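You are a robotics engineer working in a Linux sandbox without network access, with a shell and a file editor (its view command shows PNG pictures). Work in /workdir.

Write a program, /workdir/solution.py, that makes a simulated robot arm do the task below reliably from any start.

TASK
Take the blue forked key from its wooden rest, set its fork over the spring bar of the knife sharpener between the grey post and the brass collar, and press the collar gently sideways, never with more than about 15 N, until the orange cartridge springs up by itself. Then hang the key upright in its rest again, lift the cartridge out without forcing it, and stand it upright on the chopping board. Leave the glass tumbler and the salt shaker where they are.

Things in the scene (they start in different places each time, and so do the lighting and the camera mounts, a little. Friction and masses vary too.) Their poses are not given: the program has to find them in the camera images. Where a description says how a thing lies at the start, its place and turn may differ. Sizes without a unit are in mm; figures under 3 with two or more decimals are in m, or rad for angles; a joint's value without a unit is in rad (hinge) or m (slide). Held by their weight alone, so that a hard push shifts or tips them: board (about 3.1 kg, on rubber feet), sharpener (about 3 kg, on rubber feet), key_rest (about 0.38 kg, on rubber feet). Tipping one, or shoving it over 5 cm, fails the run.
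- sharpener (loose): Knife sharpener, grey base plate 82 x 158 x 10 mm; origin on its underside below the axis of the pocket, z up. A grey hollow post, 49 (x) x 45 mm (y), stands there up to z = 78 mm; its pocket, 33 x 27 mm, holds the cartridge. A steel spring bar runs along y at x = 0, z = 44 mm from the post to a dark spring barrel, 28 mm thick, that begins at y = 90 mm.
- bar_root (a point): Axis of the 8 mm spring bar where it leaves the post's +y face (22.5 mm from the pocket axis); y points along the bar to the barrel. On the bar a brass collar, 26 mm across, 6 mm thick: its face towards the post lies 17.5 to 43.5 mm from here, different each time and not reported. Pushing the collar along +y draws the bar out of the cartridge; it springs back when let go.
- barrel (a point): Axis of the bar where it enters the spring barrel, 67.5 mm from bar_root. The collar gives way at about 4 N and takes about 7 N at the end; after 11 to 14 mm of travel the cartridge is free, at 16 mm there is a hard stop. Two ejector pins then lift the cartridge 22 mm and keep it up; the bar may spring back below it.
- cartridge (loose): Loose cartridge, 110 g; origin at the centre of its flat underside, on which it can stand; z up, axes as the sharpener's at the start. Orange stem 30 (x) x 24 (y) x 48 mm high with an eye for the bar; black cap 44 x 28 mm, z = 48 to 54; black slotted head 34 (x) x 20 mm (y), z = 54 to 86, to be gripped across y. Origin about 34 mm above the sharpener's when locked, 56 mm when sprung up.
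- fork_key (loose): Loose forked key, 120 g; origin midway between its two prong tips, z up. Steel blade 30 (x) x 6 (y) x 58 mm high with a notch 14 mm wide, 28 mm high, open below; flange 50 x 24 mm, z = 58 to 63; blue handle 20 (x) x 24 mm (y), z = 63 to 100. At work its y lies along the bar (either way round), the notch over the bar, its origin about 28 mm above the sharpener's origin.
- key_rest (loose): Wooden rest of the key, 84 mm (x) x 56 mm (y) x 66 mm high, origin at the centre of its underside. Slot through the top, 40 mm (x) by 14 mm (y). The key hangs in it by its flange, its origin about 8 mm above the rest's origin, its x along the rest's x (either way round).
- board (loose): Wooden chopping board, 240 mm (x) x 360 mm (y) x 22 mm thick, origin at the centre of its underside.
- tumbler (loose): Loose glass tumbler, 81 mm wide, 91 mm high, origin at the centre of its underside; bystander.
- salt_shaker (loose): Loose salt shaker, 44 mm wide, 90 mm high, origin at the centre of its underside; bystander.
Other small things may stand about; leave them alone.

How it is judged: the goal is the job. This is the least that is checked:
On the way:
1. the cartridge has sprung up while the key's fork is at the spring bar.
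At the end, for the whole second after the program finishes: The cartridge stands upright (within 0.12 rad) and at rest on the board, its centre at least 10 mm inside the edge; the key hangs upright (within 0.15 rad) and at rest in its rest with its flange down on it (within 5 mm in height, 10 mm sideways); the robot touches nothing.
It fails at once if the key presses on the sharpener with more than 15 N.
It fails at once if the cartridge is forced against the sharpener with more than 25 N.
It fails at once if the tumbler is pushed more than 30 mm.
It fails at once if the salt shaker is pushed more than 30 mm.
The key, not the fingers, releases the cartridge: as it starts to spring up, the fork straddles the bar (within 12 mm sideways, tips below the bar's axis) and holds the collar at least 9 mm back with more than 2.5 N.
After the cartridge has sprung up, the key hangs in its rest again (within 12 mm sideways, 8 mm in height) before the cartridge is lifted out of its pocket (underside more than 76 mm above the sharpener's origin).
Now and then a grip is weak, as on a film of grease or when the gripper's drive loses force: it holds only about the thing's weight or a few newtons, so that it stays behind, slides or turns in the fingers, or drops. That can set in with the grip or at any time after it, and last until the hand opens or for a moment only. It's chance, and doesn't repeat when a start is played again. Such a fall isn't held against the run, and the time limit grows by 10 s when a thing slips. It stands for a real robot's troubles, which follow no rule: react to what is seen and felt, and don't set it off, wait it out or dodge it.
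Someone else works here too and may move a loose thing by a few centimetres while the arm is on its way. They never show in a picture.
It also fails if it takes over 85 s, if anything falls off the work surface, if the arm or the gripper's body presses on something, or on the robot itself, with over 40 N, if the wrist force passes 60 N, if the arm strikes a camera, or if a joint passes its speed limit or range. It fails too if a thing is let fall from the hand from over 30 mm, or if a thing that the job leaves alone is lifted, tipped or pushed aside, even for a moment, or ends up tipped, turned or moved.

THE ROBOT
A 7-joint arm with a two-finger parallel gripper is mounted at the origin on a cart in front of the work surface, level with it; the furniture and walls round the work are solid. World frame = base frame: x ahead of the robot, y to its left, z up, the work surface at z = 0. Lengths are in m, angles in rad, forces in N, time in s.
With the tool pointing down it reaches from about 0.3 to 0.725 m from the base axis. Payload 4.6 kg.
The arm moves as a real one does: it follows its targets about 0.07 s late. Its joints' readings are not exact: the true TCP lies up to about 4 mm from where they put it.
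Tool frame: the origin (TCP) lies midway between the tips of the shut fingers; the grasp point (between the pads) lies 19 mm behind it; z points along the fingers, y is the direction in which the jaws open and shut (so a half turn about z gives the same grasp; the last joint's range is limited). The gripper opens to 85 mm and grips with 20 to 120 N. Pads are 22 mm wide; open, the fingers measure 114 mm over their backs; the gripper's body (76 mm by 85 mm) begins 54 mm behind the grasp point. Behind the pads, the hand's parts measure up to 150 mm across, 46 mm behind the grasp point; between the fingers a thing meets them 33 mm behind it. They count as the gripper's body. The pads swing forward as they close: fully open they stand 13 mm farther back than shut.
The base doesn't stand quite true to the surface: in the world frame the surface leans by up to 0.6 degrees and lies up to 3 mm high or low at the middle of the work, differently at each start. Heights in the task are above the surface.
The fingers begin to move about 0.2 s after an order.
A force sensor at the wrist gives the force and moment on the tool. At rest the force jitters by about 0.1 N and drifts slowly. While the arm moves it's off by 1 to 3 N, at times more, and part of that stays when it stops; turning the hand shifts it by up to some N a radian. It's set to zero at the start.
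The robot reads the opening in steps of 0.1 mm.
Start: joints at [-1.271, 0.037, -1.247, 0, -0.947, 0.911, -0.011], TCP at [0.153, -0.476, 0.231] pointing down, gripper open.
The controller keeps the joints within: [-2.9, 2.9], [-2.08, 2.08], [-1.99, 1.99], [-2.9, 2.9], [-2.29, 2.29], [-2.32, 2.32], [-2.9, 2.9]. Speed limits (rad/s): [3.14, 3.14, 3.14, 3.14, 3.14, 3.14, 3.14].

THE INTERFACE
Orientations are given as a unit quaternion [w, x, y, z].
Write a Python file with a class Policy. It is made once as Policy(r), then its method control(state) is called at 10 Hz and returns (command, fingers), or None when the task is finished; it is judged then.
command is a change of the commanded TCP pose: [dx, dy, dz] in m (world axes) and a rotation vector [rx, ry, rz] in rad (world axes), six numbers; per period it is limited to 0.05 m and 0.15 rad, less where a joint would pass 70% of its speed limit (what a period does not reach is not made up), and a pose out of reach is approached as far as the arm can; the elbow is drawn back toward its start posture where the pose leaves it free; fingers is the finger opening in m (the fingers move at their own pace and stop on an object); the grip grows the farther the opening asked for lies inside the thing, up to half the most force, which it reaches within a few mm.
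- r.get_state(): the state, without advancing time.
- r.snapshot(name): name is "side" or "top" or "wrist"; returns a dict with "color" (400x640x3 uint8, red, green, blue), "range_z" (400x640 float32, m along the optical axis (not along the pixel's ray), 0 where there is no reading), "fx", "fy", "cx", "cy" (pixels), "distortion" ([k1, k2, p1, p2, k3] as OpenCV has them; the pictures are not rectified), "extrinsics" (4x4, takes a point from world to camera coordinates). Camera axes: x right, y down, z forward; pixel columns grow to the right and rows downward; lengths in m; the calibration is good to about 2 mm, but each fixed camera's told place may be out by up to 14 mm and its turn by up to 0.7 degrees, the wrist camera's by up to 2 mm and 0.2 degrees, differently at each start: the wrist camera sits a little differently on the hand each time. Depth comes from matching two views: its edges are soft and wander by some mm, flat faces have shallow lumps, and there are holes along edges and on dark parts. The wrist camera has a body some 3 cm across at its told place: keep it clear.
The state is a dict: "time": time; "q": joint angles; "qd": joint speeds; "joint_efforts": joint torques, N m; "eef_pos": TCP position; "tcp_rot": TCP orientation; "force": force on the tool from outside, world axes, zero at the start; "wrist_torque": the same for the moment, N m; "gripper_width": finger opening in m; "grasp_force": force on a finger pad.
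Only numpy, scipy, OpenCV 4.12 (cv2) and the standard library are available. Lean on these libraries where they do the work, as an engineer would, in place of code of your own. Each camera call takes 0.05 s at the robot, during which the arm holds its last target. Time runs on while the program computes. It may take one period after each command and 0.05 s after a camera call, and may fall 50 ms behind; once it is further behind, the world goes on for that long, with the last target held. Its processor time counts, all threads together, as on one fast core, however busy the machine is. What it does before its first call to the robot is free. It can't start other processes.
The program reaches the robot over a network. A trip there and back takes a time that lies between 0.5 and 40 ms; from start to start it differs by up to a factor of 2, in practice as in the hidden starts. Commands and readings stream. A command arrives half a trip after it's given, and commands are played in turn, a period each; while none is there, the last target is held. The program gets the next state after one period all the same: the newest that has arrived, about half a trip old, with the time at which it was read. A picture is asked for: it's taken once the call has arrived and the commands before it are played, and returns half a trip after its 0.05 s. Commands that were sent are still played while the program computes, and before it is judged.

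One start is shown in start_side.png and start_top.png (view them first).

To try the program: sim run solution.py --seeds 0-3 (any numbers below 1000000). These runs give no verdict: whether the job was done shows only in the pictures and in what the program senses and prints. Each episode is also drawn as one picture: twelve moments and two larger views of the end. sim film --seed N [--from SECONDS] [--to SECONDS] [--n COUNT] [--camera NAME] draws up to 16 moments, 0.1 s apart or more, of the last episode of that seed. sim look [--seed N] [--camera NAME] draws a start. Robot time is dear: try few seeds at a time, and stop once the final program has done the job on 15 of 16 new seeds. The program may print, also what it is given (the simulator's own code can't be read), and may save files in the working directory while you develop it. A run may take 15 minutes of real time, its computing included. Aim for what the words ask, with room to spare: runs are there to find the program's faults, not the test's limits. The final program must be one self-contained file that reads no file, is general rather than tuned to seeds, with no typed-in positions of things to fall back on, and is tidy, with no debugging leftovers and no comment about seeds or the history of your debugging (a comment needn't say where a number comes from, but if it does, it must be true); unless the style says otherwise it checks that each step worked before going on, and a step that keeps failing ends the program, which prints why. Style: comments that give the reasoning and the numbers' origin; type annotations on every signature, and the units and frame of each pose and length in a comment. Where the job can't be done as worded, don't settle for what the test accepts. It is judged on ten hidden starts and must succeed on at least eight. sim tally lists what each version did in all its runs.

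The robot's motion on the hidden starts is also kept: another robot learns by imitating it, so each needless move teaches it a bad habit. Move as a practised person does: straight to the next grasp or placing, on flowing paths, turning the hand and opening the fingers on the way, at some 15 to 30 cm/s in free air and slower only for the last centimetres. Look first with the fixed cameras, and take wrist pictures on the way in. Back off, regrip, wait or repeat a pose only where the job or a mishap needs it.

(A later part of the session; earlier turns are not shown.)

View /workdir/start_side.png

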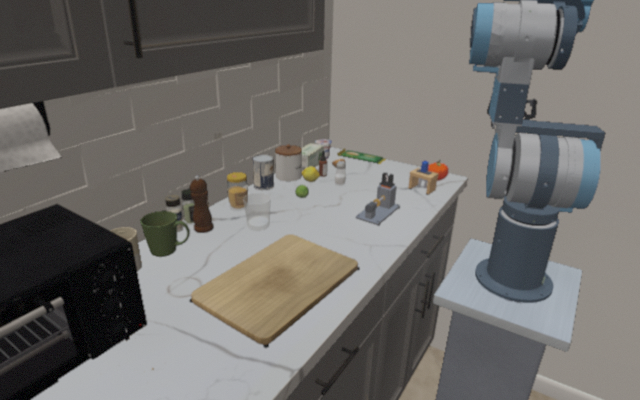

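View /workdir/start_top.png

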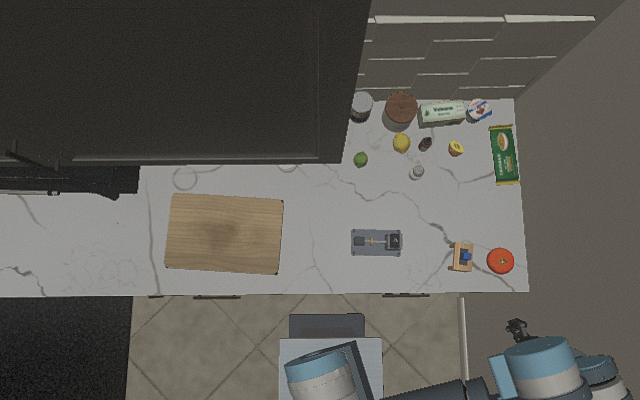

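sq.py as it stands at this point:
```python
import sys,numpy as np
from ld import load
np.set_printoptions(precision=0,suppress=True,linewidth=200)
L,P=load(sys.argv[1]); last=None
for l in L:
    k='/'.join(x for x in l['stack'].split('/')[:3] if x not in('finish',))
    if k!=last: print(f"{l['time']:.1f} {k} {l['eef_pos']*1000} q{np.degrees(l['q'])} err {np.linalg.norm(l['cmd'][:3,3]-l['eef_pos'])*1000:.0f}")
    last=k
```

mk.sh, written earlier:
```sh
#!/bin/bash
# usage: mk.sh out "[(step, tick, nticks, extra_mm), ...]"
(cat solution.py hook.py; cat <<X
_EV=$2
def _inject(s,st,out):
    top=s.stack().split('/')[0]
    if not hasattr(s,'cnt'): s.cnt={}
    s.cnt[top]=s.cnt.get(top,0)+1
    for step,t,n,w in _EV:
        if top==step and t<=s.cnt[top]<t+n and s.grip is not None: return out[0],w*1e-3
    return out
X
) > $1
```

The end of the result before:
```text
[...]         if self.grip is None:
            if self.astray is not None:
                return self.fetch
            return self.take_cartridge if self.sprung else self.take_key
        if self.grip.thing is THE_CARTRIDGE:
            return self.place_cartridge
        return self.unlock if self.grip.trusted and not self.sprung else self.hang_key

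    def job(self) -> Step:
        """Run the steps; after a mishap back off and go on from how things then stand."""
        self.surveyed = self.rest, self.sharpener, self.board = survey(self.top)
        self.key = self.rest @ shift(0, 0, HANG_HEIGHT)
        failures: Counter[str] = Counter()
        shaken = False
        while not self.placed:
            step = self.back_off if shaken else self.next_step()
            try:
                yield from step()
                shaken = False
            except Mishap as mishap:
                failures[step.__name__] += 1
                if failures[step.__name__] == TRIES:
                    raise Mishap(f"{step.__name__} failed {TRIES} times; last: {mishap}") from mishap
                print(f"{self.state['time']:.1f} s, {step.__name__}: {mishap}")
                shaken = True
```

```bash
cd /workdir && cat hook.py mk.sh show.py pic.py t8.py ov.py; python3 sq.py 2211107; python3 pic.py 2211107; sim tally; ls *.png
```

```text

# ---- development wrapper ----
import pickle as _pk, time as _tm, os as _os
np.set_printoptions(precision=1,suppress=True,linewidth=200)
_Base=Policy
class _R:
    def __init__(s,r,p): s.r=r; s.p=p
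    def get_state(s): return s.r.get_state()
    def snapshot(s,n):
        d=s.r.snapshot(n); s.p.pics.append(dict(d,name=n,t=s.p.state['time'],stack=s.p.stack(),grip=None if getattr(s.p,'grip',None) is None else s.p.grip.pose.copy(),**{k:getattr(s.p,a,None) for k,a in dict(rest='rest',sh='sharpener',board='board',mount='told_mount',fallen='fallen').items()})); return d
_fm=fit_model
_fits=[]
def fit_model(view,model,*a,**k):
    f=_fm(view,model,*a,**k); _fits.append(([n for n,m in globals().items() if m is model][0],f)); return f
class Policy(_Base):
    def __init__(s,r):
        s.name=f'data/run_{int(_tm.time()*10)%10**7}_{_os.getpid()}.pk'; s.fh=open(s.name,'wb'); s.np=0; print(s.name); s.pics=[]; s.log=[]; s.raw=r; s.did=set()
        super().__init__(_R(r,s))
    def stack(s):
        g=getattr(s,'steps',None); o=[]
        while g is not None and hasattr(g,'gi_code'): o.append(g.gi_code.co_name); g=g.gi_yieldfrom
        return '/'.join(x for x in o[1:] if x not in('tick',))
    def control(s,st):
        _fits.clear(); t=_tm.process_time()
        try: out=super().control(st)
        except Exception:
            import traceback; print(traceback.format_exc()); out=None
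        if st['time']>200: out=None
        s.log.append(dict(st,cmd=s.path.pose.copy(),fing=s.fingers,stack=s.stack(),fits=list(_fits),cpu=_tm.process_time()-t,grip=None if s.grip is None else s.grip.pose.copy(),collar=s.collar,sh=s.sharpener,rest=s.rest,npic=len(s.pics)))
        if out is not None: out=_inject(s,st,out)
        else:
            for n in('top','side','wrist'): s.robot.snapshot(n)
        l=s.log[-1]; _pk.dump(([dict(l,fits=[(n,f.pose,f.outline,f.faces) for n,f in l['fits']])],[]),s.fh); [_pk.dump(s.pics[i],open(s.name.replace('run_','pic_')+f'.{i:03d}','wb')) for i in range(s.np,len(s.pics))]; s.np=len(s.pics); s.fh.flush()
        return out
def _inject(s,st,out): return out
_c0=Policy.control
def _c1(s,st):
    out=_c0(s,st)
    if out is None:
        L=s.log; ph={}
        for a,b in zip(L,L[1:]):
            k='/'.join(b['stack'].split('/')[:1]); ph.setdefault(k,[]).append(b)
        print('placed',s.placed,'squint %.1f collar %.1f'%((s.told_mount-s.mount)[1,3]*1e3,s.collar*1e3),'room %.0f'%(1e3*Arm(np.array([coords_of(l['cmd']) for l in L[::2]])).cabinet_room(s.cabinet).min()),'pics',len(s.pics)-3)
        print({k:(round(len(v)*.1,1),round(float(max(np.linalg.norm(l['force']-v[0]['force']) for l in v)),1)) for k,v in ph.items()})
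        w=[(round(l['time'],1),round(l['grasp_force'])) for l in L if l['grip'] is not None and l['grasp_force']<45]
        if w: print('WEAK',w[0],w[-1],len(w))
    return out
Policy.control=_c1
#!/bin/bash
# usage: mk.sh out "[(step, tick, nticks, extra_mm), ...]"
(cat solution.py hook.py; cat <<X
_EV=$2
def _inject(s,st,out):
    top=s.stack().split('/')[0]
    if not hasattr(s,'cnt'): s.cnt={}
    s.cnt[top]=s.cnt.get(top,0)+1
    for step,t,n,w in _EV:
        if top==step and t<=s.cnt[top]<t+n and s.grip is not None: return out[0],w*1e-3
    return out
X
) > $1
import sys,pickle,numpy as np
from scipy.spatial.transform import Rotation as R
np.set_printoptions(precision=1,suppress=True,linewidth=220,floatmode='fixed')
log,pics=__import__('ld').load(sys.argv[1])
a,b=(float(sys.argv[2]),float(sys.argv[3])) if len(sys.argv)>3 else (0,999)
only='-f' in sys.argv
pp=None
for l in log:
    v=0 if pp is None else np.linalg.norm(l['eef_pos']-pp['eef_pos'])/(l['time']-pp['time']+1e-9); pp=l
    if not a<=l['time']<=b or (only and not l['fits']): continue
    print(f"{l['time']:.2f} {l['eef_pos']*1000} v{v*100:.0f} F{l['force']} w{l['gripper_width']*1000:.1f} g{l['grasp_force']:.0f} {l['stack']}")
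    for n,p,o,f in (l['fits'] if len(l['fits'])<8 else sorted(l['fits'],key=lambda x:-x[2]-x[3])[:4]): print(f"      {n} {p[:3,3]*1000} {np.degrees(R.from_matrix(p[:3,:3]).as_euler('xyz'))} {o:.2f} {f:.2f}")
    if l['fits'] and l['grip'] is not None: print('      grip',l['grip'][:3,3]*1000,np.degrees(np.arcsin(l['grip'][0,2])).round(1),'collar',round(l['collar']*1000,1),'cpu',round(l['cpu'],3))
import sys,pickle,cv2,numpy as np
from util import *
log,pics=__import__('ld').load(sys.argv[1])
if len(sys.argv)==2:
    for i,p in enumerate(pics): print(i,p['name'],round(p['t'],2),p['stack'])
else:
    ims=[]
    for i in sys.argv[2:]:
        p=pics[int(i.rstrip('d'))]
        ims.append(hm(cloud(p),-.01,.16) if i[-1]=='d' else (255*(p['color'][...,::-1]/230)**.75).clip(0,255).astype(np.uint8))
    while len(ims)%3: ims.append(ims[0]*0)
    cv2.imwrite('m.png',np.vstack([np.hstack(ims[i:i+3]) for i in range(0,len(ims),3)]))
from ov import *
import sys
np.set_printoptions(precision=0,suppress=True,linewidth=200)
def setup(g,i,thing):
    L,P=load(g); l=[l for l in L if l['npic']>i][0]
    class R:
        def get_state(s): return L[0]
        def snapshot(s,n): return P[0] if n=='top' else P[1]
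    p=Policy(R()); p.surveyed=survey(p.top); p.rest,p.sharpener,p.board=P[i+1]['rest'],P[i+1]['sh'],P[i+1]['board']
    v=View(P[i]); p.astray=thing; p.floor=counter_level(v,p.rest[2,3]); print(p.see_fallen(v),p.fallen[:3,3]*1e3,p.floor); p.path=Path(coords_of(l['cmd']))
    home=p.rest@shift(0,0,HANG_HEIGHT) if thing is THE_KEY else p.board_seat()
    return p,v,[home@make_pose((0,0,0),turn('z',h)) for h in np.radians(range(0,360,180 if thing is THE_KEY else 30))]
if __name__=='__main__':
    p,v,seats=setup(2208983,6,THE_KEY)
    plan,d=p.plan_pick_up(v,seats); print(d,plan and (plan.grasp[:3,3]*1e3,plan.merit,plan.seat[:3,3]*1e3))
    pl=Planner(THE_KEY,p.path.end,p.clutter(v),p.solids(),p.floor,p.cabinet)
    for g in pl.grasps:
        k=p.fallen@g
        if slant_of(k)<.4: print(g[:3,3]*1e3,k[:3,3]*1e3,np.degrees(coords_of(k)[3:]),pl.finger_spare(k,grip_width(THE_KEY,g)),round(pl.leg_room(p.path.end,coords_of(k))*1e3))
from solution import *
from util import *
def draw(v,m,pose,im,c=(0,0,255),k=3):
    e,f=m.visible(apply(np.linalg.inv(pose),v.eye))
    for p in v.project(apply(pose,e[:,0]))[0]: cv2.circle(im,tuple(np.round((p+.5)*k).astype(int)),1,c,-1)
def big(v,k=3): return cv2.resize((255*(v.color[...,::-1]/230)**.7).clip(0,255).astype(np.uint8),None,fx=k,fy=k)
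from ld import load
0.1 take_key/take/travel [ 153. -476.  231.] q[-73.   2. -71.   0. -54.  52.  -1.] err 3
2.0 take_key/take/line_up [ 430. -434.  122.] q[-46.  23. -64.  -0. -43.  51.  43.] err 2
2.1 take_key/take [ 429. -434.  122.] q[-46.  23. -64.  -0. -43.  51.  43.] err 8
2.6 take_key/take/close_on [ 428. -434.   92.] q[-46.  23. -66.  -0. -42.  48.  44.] err 18
3.1 take_key/lift_out [ 429. -434.   71.] q[-46.  24. -68.  -0. -42.  46.  44.] err 4
3.5 unlock/travel [ 429. -434.  107.] q[-46.  23. -65.  -0. -43.  49.  44.] err 42
4.4 back_off [ 479. -319.  209.] q[-34.  16. -61.   0. -47.  56.  66.] err 27
4.9 back_off/open_fingers [ 490. -295.  224.] q[-32.  15. -60.   0. -48.  57.  70.] err 4
5.2 back_off [ 490. -295.  228.] q[-32.  15. -59.   0. -48.  58.  70.] err 1
5.6 fetch/search [ 490. -295.  228.] q[-32.  15. -59.   0. -48.  58.  70.] err 1
5.9 fetch/pick_up/travel [ 490. -295.  226.] q[-32.  15. -59.  -0. -48.  58.  70.] err 7
7.3 fetch/pick_up/line_up [ 491. -294.  225.] q[-31.  15. -60.  -0. -48.  58.  70.] err 18
8.8 fetch/pick_up [ 503. -273.   58.] q[-29.  18. -77.  -0. -44.  41.  70.] err 14
10.4 fetch/pick_up/close_on [ 503. -273.    0.] q[-29.  20. -81.  -0. -42.  36.  70.] err 1
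10.9 fetch/pick_up/lift_out [ 503. -273.   -0.] q[-29.  20. -81.  -0. -42.  36.  70.] err 2
11.3 fetch/pick_up [ 503. -273.   18.] q[-29.  19. -80.  -0. -43.  37.  70.] err 16
12.5 fetch/put/travel [ 503. -273.  192.] q[-29.  14. -65.  -0. -48.  53.  70.] err 24
13.0 fetch/put/line_up [ 444. -281.  226.] q[-33.   4. -70.   0. -52.  51.  71.] err 42
14.5 fetch/put [ 396. -286.   32.] q[-37.   1. -97.   1. -50.  30.  70.] err 13
15.6 fetch/put/open_fingers [ 396. -286.    0.] q[-36.   3. -99.  -0. -48.  27.  71.] err 1
15.9 fetch/search [ 396. -286.   -0.] q[-36.   3. -99.  -0. -48.  27.  71.] err 1
17.8 fetch/pick_up/travel [ 391. -300.  224.] q[-38.   1. -74.  -0. -55.  51.  69.] err 1
19.0 fetch/pick_up/line_up [ 393. -296.  226.] q[-14.  -4. -83. -24. -56.  45.  88.] err 2
20.7 fetch/pick_up [ 394. -291.   65.] q[   6.   14. -101.  -45.  -52.   39.  123.] err 15
22.3 fetch/pick_up/close_on [ 395. -291.    6.] q[   6.   21. -101.  -46.  -49.   37.  129.] err 1
22.8 fetch/pick_up/lift_out [ 395. -291.    6.] q[   6.   21. -101.  -46.  -49.   37.  129.] err 2
23.2 fetch/pick_up [ 395. -291.   24.] q[   6.   19. -101.  -45.  -50.   37.  127.] err 16
24.3 hang_key/put/travel [ 395. -291.  193.] q[  7.   5. -94. -46. -58.  44. 113.] err 23
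27.9 hang_key/put/line_up [ 423. -419.  199.] q[-15.  -4. -96. -40. -51.  28. -76.] err 30
28.6 hang_key/put [ 425. -438.  146.] q[ -18.   -3. -101.  -40.  -48.   22.  -98.] err 2
30.9 hang_key/put/open_fingers [ 427. -439.   81.] q[ -19.    2. -105.  -42.  -45.   19.  -95.] err 1
31.2 hang_key/rise [ 427. -439.   81.] q[ -19.    2. -105.  -42.  -45.   19.  -95.] err 6
31.7 take_key/take/travel [ 427. -439.  150.] q[ -19.   -2. -100.  -39.  -48.   24. -101.] err 20
34.9 take_key/take/line_up [ 427. -439.  118.] q[-43.  18. -70.  -4. -44.  45.  20.] err 1
35.6 take_key/take [ 425. -435.  118.] q[-46.  22. -64.  -0. -44.  49.  40.] err 4
36.1 take_key/take/close_on [ 426. -434.   93.] q[-46.  23. -66.  -0. -43.  48.  42.] err 19
36.6 take_key/lift_out [ 426. -434.   71.] q[-46.  24. -68.  -0. -42.  46.  42.] err 4
37.0 unlock/travel [ 426. -434.  107.] q[-46.  23. -65.  -0. -43.  49.  42.] err 41
38.8 unlock/line_up [ 565. -160.  203.] q[-17.  18. -59.   0. -46.  57.  96.] err 20
39.2 unlock [ 577. -140.  180.] q[-14.  19. -61.   0. -45.  55.  99.] err 30
40.1 unlock/press_collar [ 578. -136.  100.] q[-14.  20. -69.   0. -44.  47.  99.] err 10
41.6 unlock [ 586. -119.   89.] q[-12.  21. -69.   0. -43.  46. 101.] err 1
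42.1 unlock/lift_out [ 582. -129.   89.] q[-13.  21. -69.   0. -43.  46. 100.] err 7
42.8 hang_key/put/travel [ 580. -134.  193.] q[-14.  19. -59.   0. -46.  56. 100.] err 26
44.4 hang_key/put/line_up [ 442. -403.  209.] q[-43.  20. -56.   0. -45.  59.  48.] err 39
44.7 hang_key/put [ 428. -435.  163.] q[-46.  22. -59.   0. -44.  55.  43.] err 23
46.3 hang_key/put/open_fingers [ 427. -436.   71.] q[-46.  24. -68.   0. -42.  47.  42.] err 1
46.6 hang_key/rise [ 427. -436.   71.] q[-46.  24. -68.   0. -42.  46.  42.] err 6
46.9 take_cartridge/take/travel [ 427. -436.   96.] q[-46.  24. -66.   0. -42.  49.  42.] err 42
48.3 take_cartridge/take/line_up [ 537. -223.  161.] q[-23.  17. -65.   0. -46.  52.  10.] err 30
48.4 take_cartridge/take [ 544. -208.  159.] q[-22.  17. -65.   0. -46.  52.   8.] err 25
48.8 take_cartridge/take/close_on [ 554. -185.  134.] q[-19.  18. -68.   0. -46.  49.   4.] err 20
49.3 take_cartridge/lift_out [ 554. -185.  110.] q[-19.  18. -70.  -0. -45.  47.   4.] err 1
49.8 place_cartridge/put/travel [ 555. -185.  128.] q[-19.  18. -68.  -0. -45.  49.   4.] err 13
52.5 back_off [416. 180. 101.] q[ 23.  -5. -94.   0. -55.  36.  46.] err 3
53.6 place_cartridge/put/travel [417. 180. 220.] q[ 23.  -6. -80.  -0. -58.  48.  46.] err 3
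54.3 back_off [416. 179. 192.] q[ 23.  -6. -84.  -0. -58.  45.  46.] err 7
54.8 place_cartridge/put/travel [417. 180. 219.] q[ 23.  -6. -80.   0. -58.  48.  46.] err 4
55.5 back_off [416. 180. 191.] q[ 23.  -6. -84.   0. -58.  45.  46.] err 7
56.0 place_cartridge/put/travel [417. 180. 219.] q[ 23.  -6. -80.   0. -58.  48.  46.] err 4
56.7  [416. 180. 191.] q[ 23.  -6. -84.   0. -58.  45.  46.] err 13
0 top 0.0 
1 wrist 0.0 
2 wrist 1.19 
3 wrist 1.57 
4 wrist 1.86 
5 wrist 2.14 
6 wrist 3.52 
7 wrist 4.39 
8 wrist 5.87 
9 wrist 5.87 
10 wrist 8.85 
11 wrist 11.33 
12 wrist 12.81 
13 wrist 14.48 
14 wrist 17.77 
15 wrist 17.77 
16 wrist 18.02 
17 wrist 18.8 
18 wrist 20.68 
19 wrist 23.16 
20 wrist 26.84 
21 wrist 27.23 
22 wrist 27.71 
23 wrist 28.58 
24 wrist 31.66 
25 wrist 34.74 
26 wrist 35.62 
27 wrist 37.01 
28 wrist 38.38 
29 wrist 38.66 
30 wrist 39.24 
31 wrist 41.33 
32 wrist 41.61 
33 wrist 42.79 
34 wrist 44.27 
35 wrist 44.74 
36 wrist 46.92 
37 wrist 48.11 
38 wrist 48.39 
39 wrist 49.77 
40 wrist 51.44 
41 wrist 51.83 
42 wrist 52.11 
43 wrist 52.29 
44 wrist 53.57 
45 wrist 53.74 
46 wrist 53.92 
47 wrist 54.1 
48 wrist 54.78 
49 wrist 54.97 
50 wrist 55.14 
51 wrist 55.32 
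52 wrist 56.0 
53 wrist 56.18 
54 wrist 56.37 
55 wrist 56.54 
56 top 56.72 
57 side 56.72 
58 wrist 56.72 
version 1, probe.py: 8 runs, on seeds 0-7; peak wrist force 0 N, highest fall 0 mm, largest shift of a thing to be left alone 0 mm
version 2, probe2.py: 1 runs, on seeds 1; peak wrist force 4 N, highest fall 0 mm, largest shift of a thing to be left alone 0 mm
version 3, dev.py: 1 runs, on seeds 1; peak wrist force 13 N, highest fall 0 mm, largest shift of a thing to be left alone 0 mm
version 4, dev.py: 1 runs, on seeds 1; peak wrist force 32 N, highest fall 0 mm, largest shift of a thing to be left alone 0 mm
version 5, dev.py: 4 runs, on seeds 4,6,9,13; peak wrist force 13 N, highest fall 40 mm, largest shift of a thing to be left alone 0 mm
version 6, dev.py: 2 runs, on seeds 3,8; peak wrist force 0 N, highest fall 0 mm, largest shift of a thing to be left alone 0 mm
version 7, dev.py: 2 runs, on seeds 3,8; peak wrist force 13 N, highest fall 121 mm, largest shift of a thing to be left alone 0 mm
version 8, dev.py: 2 runs, on seeds 3,8; peak wrist force 13 N, highest fall 750 mm, largest shift of a thing to be left alone 0 mm
version 9, dev.py: 2 runs, on seeds 8,10; peak wrist force 13 N, highest fall 71 mm, largest shift of a thing to be left alone 0 mm
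version 10, dev2.py: 2 runs, on seeds 11-12; peak wrist force 11 N, highest fall 111 mm, largest shift of a thing to be left alone 0 mm
version 11, dev.py: 2 runs, on seeds 8,10; peak wrist force 13 N, highest fall 64 mm, largest shift of a thing to be left alone 0 mm
version 12, dev2.py: 2 runs, on seeds 11-12; peak wrist force 18 N, highest fall 124 mm, largest shift of a thing to be left alone 0 mm
The program as it stands hasn't run.
m.png
m2.png
start_side.png
start_top.png
```

```bash
cd /workdir && python3 pic.py 2211107 0 40 43 43d 44 56; cat > t9.py <<'E'
from ov import *
np.set_printoptions(precision=0,suppress=True,linewidth=200)
L,P=load('2211107')
print(survey(View(P[0]))[2][:3,3]*1e3)
last=None
for i,p in enumerate(P):
    if p['board'] is not None and (last is None or abs(p['board']-last).max()>0): print(i,p['board'][:3,3]*1e3,np.degrees(yaw_of(p['board'])),np.degrees(lean_of(p['board']))); last=p['board']
E
python3 t9.py; python3 - <<'E'
import sys; sys.path.insert(0,'/workdir')
import os; os.chdir('/workdir')
from ov import *
L,P=load('2211107'); cab=find_cabinet(View(P[0])); r=Arm(np.array([coords_of(l['cmd']) for l in L])).cabinet_room(cab)
print(cab,[(round(l['time'],1),round(x*1e3)) for l,x in zip(L,r) if x<0.02])
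E
```

View /workdir/m.png

```text
[415. 290.   0.]
2 [415. 290.   0.] 0.702078759670262 0.0
[ 0.56384108 -0.02399846  0.47002988] [(39.8, 19), (39.9, 18), (40.0, 18), (40.1, 17), (40.2, 16), (40.3, 15), (40.4, 14), (40.5, 12), (40.6, 10), (40.7, 9), (40.8, 7), (40.9, 6), (41.0, 6), (41.1, 6), (41.2, 6), (41.3, 6), (41.5, 6), (41.6, 6), (41.8, 9), (41.9, 12), (42.0, 15), (42.1, 16), (42.2, 17), (42.3, 19)]
```

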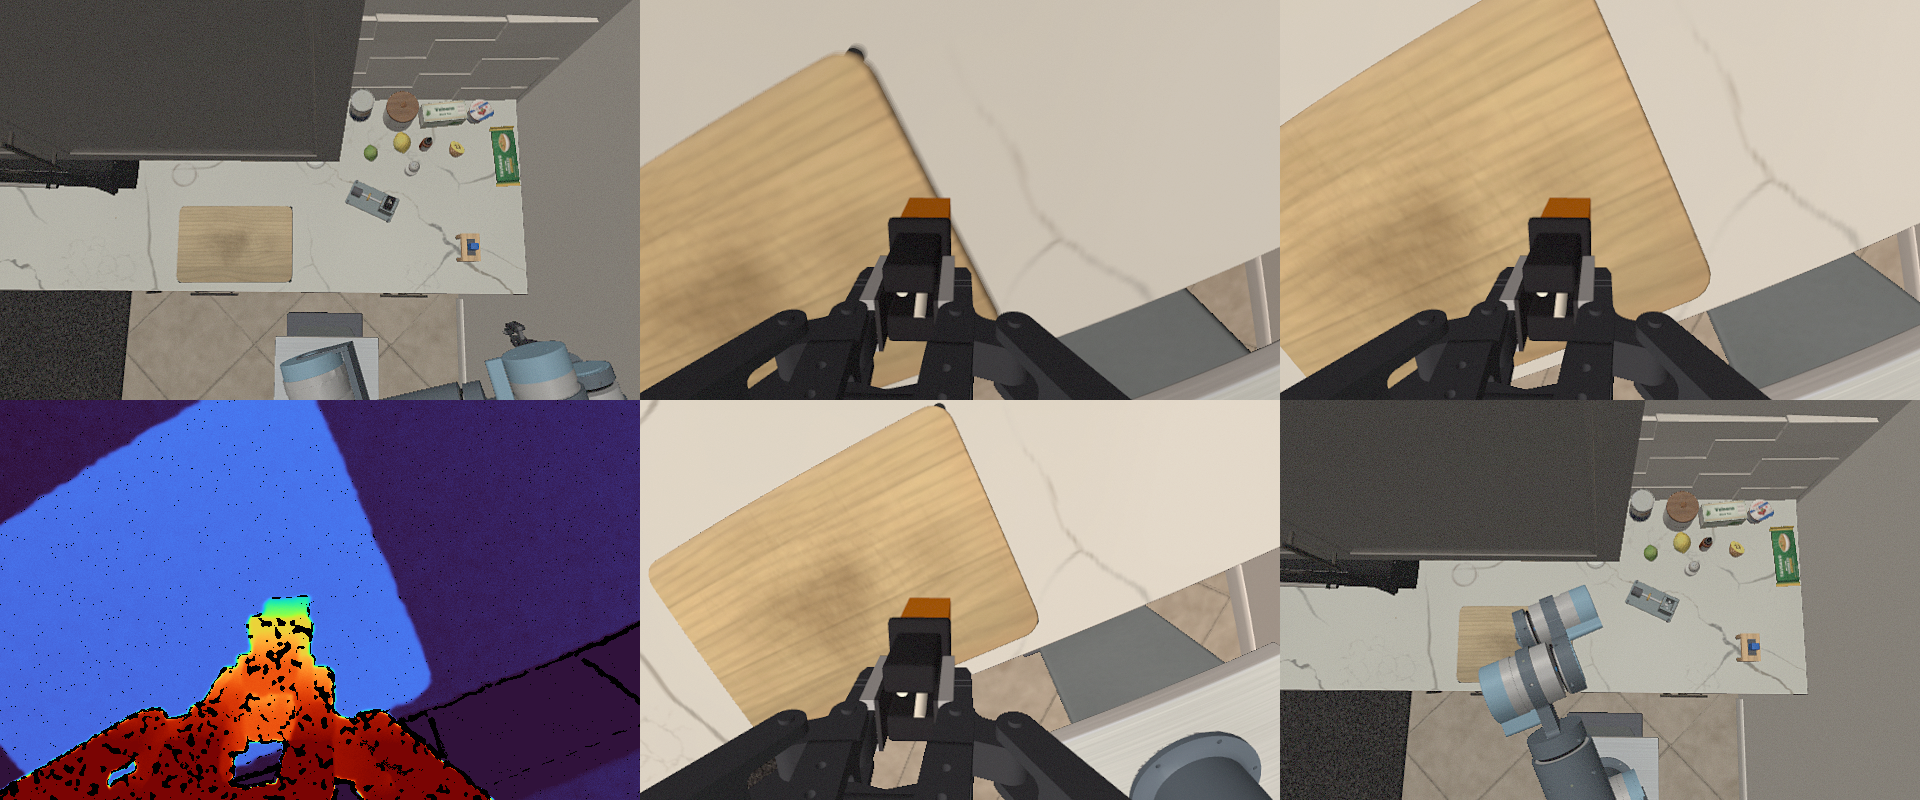

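```bash
cd /workdir && cat > t9.py <<'E'
from ov import *
np.set_printoptions(precision=1,suppress=True,linewidth=200)
L,P=load('2211107')
for i in (40,41,43,44):
    v=View(P[i]); g=P[i]['board']; pts=v.cloud(5).reshape(-1,3); pts=pts[(pts[:,2]<.04)&(pts[:,2]>-.02)]
    h,e=np.histogram(pts[:,2]*1e3,np.arange(-20,40,2)); print(i,dict((int(a),int(b)) for a,b in zip(e,h) if b>20)); print(find_board(v,g))
print(P[40]['rest'][:3,3]*1e3,P[40]['sh'][:3,3]*1e3)
E
python3 t9.py
```

```text
40 {-12: 27, -10: 731, -8: 3073, -6: 1370, -4: 30, 8: 68, 10: 849, 12: 1304, 14: 248}
None
41 {-12: 34, -10: 514, -8: 2340, -6: 988, -4: 35, 8: 75, 10: 1133, 12: 1928, 14: 521}
None
43 {-12: 44, -10: 442, -8: 2103, -6: 899, 8: 59, 10: 1248, 12: 2103, 14: 592}
None
44 {-16: 36, -14: 259, -12: 542, -10: 1014, -8: 1783, -6: 669, -4: 34, 4: 52, 6: 72, 8: 279, 10: 1352, 12: 933, 14: 113}
None
[ 426.9 -433.9   -5.2] [ 554.3 -184.6   -6.8]
```

```bash
cd /workdir && python3 sq.py 2211101 | head -50; cat ed.py; awk 'length>120{print FILENAME":"FNR": "length}' solution.py; python3 -m pyflakes solution.py 2>&1 | head
```

```text
0.1 take_key/take/travel [ 153. -476.  231.] q[-73.   2. -71.   0. -54.  52.  -1.] err 3
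1.8 take_key/take/line_up [ 385. -291.  142.] q[-38.  -1. -85.  -0. -54.  42.  48.] err 30
1.9 take_key/take [ 397. -286.  132.] q[-36.   1. -85.  -0. -53.  41.  50.] err 21
2.4 take_key/take/close_on [ 416. -284.   98.] q[-35.   4. -86.  -0. -51.  39.  52.] err 18
2.9 take_key/lift_out [ 416. -284.   78.] q[-35.   5. -87.  -0. -50.  38.  52.] err 4
3.3 unlock/travel [ 416. -284.  114.] q[-35.   4. -84.  -0. -51.  41.  52.] err 41
4.4 unlock/line_up [ 518. -180.  211.] q[-20.  11. -66.   1. -50.  54.  83.] err 27
4.7 back_off/open_fingers [ 542. -163.  209.] q[-18.  14. -63.   1. -48.  55.  88.] err 14
5.0 back_off [ 542. -163.  195.] q[-18.  14. -64.   1. -48.  54.  88.] err 1
5.4 fetch/search [ 543. -163.  195.] q[-18.  14. -64.   1. -48.  54.  88.] err 7
5.7 fetch/pick_up/travel [ 543. -164.  220.] q[-18.  14. -61.   0. -48.  56.  88.] err 6
7.0 fetch/pick_up/line_up [ 488. -106.  225.] q[-12.   2. -73.  -1. -54.  51.  58.] err 24
8.5 fetch/pick_up [460. -76.  68.] q[-10.  -3. -96.  -0. -53.  32.  41.] err 15
10.0 fetch/pick_up/close_on [460. -74.   8.] q[ -10.   -0. -101.    0.  -50.   28.   41.] err 1
10.5 fetch/pick_up/lift_out [460. -74.   7.] q[ -10.   -0. -101.    0.  -50.   28.   41.] err 2
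11.1 back_off/open_fingers [460. -74.  35.] q[-10.  -2. -99.   0. -51.  30.  41.] err 6
11.4 back_off [460. -74.  42.] q[-10.  -2. -99.   0. -51.  31.  41.] err 2
12.5 fetch/search [460. -74. 160.] q[-10.  -6. -88.   0. -56.  41.  41.] err 4
13.1 fetch/pick_up/travel [469. -85. 222.] q[-11.  -2. -77.   0. -56.  50.  40.] err 5
13.5 fetch/pick_up/line_up [469. -85. 225.] q[-11.  -2. -76.  -0. -56.  50.  40.] err 11
14.8 fetch/pick_up [460. -74.  68.] q[-10.  -4. -97.   0. -53.  33.  42.] err 15
16.4 fetch/pick_up/close_on [460. -73.   8.] q[ -10.   -1. -102.    0.  -50.   27.   41.] err 1
16.9 fetch/pick_up/lift_out [460. -73.   7.] q[ -10.   -1. -102.    0.  -50.   27.   41.] err 2
17.3 fetch/pick_up [460. -73.  26.] q[ -10.   -2. -101.    0.  -51.   29.   41.] err 16
18.5 fetch/put/travel [460. -73. 193.] q[-10.  -7. -84.   0. -57.  44.  41.] err 23
18.7 fetch/put/line_up [456. -74. 218.] q[-10.  -7. -82.   0. -57.  46.  43.] err 18
20.3 fetch/put [411. -85.  43.] q[ -12.  -11. -106.   -0.  -55.   28.   71.] err 14
21.8 fetch/put/open_fingers [411. -85.   7.] q[ -12.   -9. -109.   -0.  -54.   24.   72.] err 0
22.1 fetch/search [411. -85.   7.] q[ -12.   -9. -109.   -0.  -54.   24.   72.] err 1
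24.0 fetch/pick_up/travel [ 412. -100.  224.] q[-14. -11. -84.  -0. -61.  47.  69.] err 1
25.3 fetch/pick_up/line_up [413. -95. 226.] q[ 14. -16. -93. -25. -63.  42.  92.] err 2
26.9 fetch/pick_up [412. -89.  76.] q[  37.    4. -109.  -42.  -58.   38.  127.] err 17
28.5 fetch/pick_up/close_on [412. -87.  15.] q[  37.   11. -110.  -42.  -54.   35.  133.] err 1
29.0 fetch/pick_up/lift_out [412. -87.  14.] q[  37.   12. -110.  -42.  -54.   35.  133.] err 2
29.4 fetch/pick_up [412. -87.  33.] q[  37.    9. -110.  -42.  -56.   35.  132.] err 16
30.4 hang_key/put/travel [412. -87. 190.] q[  38.   -4. -102.  -44.  -65.   43.  118.] err 25
32.8 hang_key/put/line_up [ 415. -237.  201.] q[-44.  12. -67.  14. -56.  58.  47.] err 29
33.5 hang_key/put [ 414. -281.  154.] q[-54.  37. -50.  24. -49.  75.  41.] err 4
36.1 hang_key/put/open_fingers [ 414. -285.   84.] q[-55.  42. -53.  23. -45.  73.  38.] err 0
36.4 hang_key/rise [ 414. -285.   84.] q[-55.  42. -53.  23. -45.  73.  38.] err 6
36.9 take_key/take/travel [ 415. -285.  154.] q[-55.  39. -48.  25. -47.  78.  41.] err 17
37.6 take_key/take/line_up [ 414. -285.  136.] q[-51.  28. -60.  18. -49.  66.  41.] err 13
38.2 take_key/take [ 414. -286.  122.] q[-38.   6. -80.   3. -51.  45.  50.] err 4
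38.7 take_key/take/close_on [ 414. -286.   98.] q[-35.   4. -86.  -0. -51.  39.  52.] err 18
39.2 take_key/lift_out [ 414. -286.   78.] q[-35.   5. -88.  -0. -50.  38.  52.] err 4
39.6 unlock/travel [ 414. -286.  114.] q[-35.   3. -84.  -0. -51.  41.  52.] err 41
40.8 unlock/line_up [ 540. -165.  211.] q[-18.  14. -63.   0. -48.  56.  88.] err 8
41.1 unlock [ 544. -160.  190.] q[-17.  14. -65.   0. -48.  53.  89.] err 31
42.0 unlock/press_collar [ 544. -160.  109.] q[-17.  15. -73.   0. -46.  46.  88.] err 10
43.5 unlock [ 550. -142.   99.] q[-15.  15. -74.   0. -46.  45.  90.] err 1
class Ed:
    def __init__(s,f='/workdir/solution.py'): s.f=f; s.s=open(f).read()
    def rep(s,a,b):
        assert s.s.count(a)==1,(s.s.count(a),a); s.s=s.s.replace(a,b)
    def between(s,a,b,new):
        assert s.s.count(a)==1,(s.s.count(a),a)
        i=s.s.index(a); j=s.s.index(b,i); s.s=s.s[:i]+new+s.s[j:]
    def save(s): open(s.f,'w').write(s.s)
solution.py:322: 122
solution.py:339: 122
solution.py:841: 161
solution.py:959: 122
solution.py:1282: 121
solution.py:1299: 125
solution.py:1400: 121
```

```bash
cd /workdir && python3 show.py 2211101 10 11.6; python3 pic.py 2211101 | head -20
```

```text
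10.04 [460.0 -74.2   7.7] v1 F[ 0.0 -0.8  0.6] w46.0 g0 fetch/pick_up/close_on
10.14 [459.9 -74.2   7.2] v1 F[ 0.1 -0.6  0.1] w46.0 g0 fetch/pick_up/close_on
10.24 [460.0 -74.2   7.1] v0 F[ 0.1 -0.4  0.0] w46.0 g0 fetch/pick_up/close_on
10.34 [460.0 -74.3   7.1] v0 F[-0.1 -0.3  0.1] w36.4 g0 fetch/pick_up/close_on
10.44 [460.1 -74.3   7.1] v0 F[ 0.0 -0.2  0.3] w21.4 g0 fetch/pick_up/close_on
10.54 [460.2 -74.3   7.2] v0 F[-2.9  1.6 16.8] w18.5 g60 fetch/pick_up/lift_out
10.64 [460.2 -74.3   7.3] v0 F[ 0.2 -0.3  0.3] w18.5 g59 fetch/pick_up/lift_out
10.74 [459.7 -74.2   9.4] v2 F[-0.4 -1.8 -1.9] w19.4 g23 fetch/pick_up/lift_out
10.84 [459.6 -74.2  16.5] v7 F[ 0.4 -0.8 -0.9] w19.9 g3 fetch/pick_up/lift_out
10.94 [459.9 -74.3  25.7] v9 F[-0.5  0.1 -0.2] w16.8 g0 fetch/pick_up/lift_out
      KEY [ 507.6 -135.0   32.6] [-90.1  -1.1  39.1] 0.45 0.07
      KEY [ 507.6 -134.4   28.9] [-88.4  -1.1  39.1] 0.37 0.08
      KEY [ 506.6 -133.6   25.2] [-85.8  -1.1  39.1] 0.52 0.08
      KEY [ 508.5 -134.6   14.4] [-88.6  -1.1  39.1] 0.55 0.25
      KEY [ 508.5 -134.8   15.1] [-91.3  -1.1  39.1] 0.97 0.99
      grip [77.3 -0.0 14.4] -89.8 collar 44.7 cpu 0.048
11.12 [460.2 -74.4  35.2] v5 F[ 0.5 -1.0 -0.8] w10.0 g0 back_off/open_fingers
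11.22 [459.8 -74.3  41.4] v6 F[ 0.1 -0.5  1.0] w10.0 g0 back_off/open_fingers
11.32 [460.1 -74.4  42.1] v1 F[-0.1 -0.5 -0.2] w10.0 g0 back_off/open_fingers
11.43 [460.0 -74.4  42.1] v0 F[-0.1 -0.4  0.1] w19.6 g0 back_off/finish
11.53 [459.7 -74.3  42.3] v0 F[-0.2 -0.4 -0.4] w34.5 g0 back_off/finish
0 top 0.0 
1 wrist 0.0 
2 wrist 1.63 
3 wrist 1.92 
4 wrist 3.29 
5 wrist 3.77 
6 wrist 3.94 
7 wrist 4.22 
8 wrist 5.69 
9 wrist 6.78 
10 wrist 8.47 
11 wrist 10.94 
12 wrist 13.12 
13 wrist 13.12 
14 wrist 14.82 
15 wrist 17.29 
16 wrist 18.57 
17 wrist 20.34 
18 wrist 24.02 
19 wrist 24.02
```

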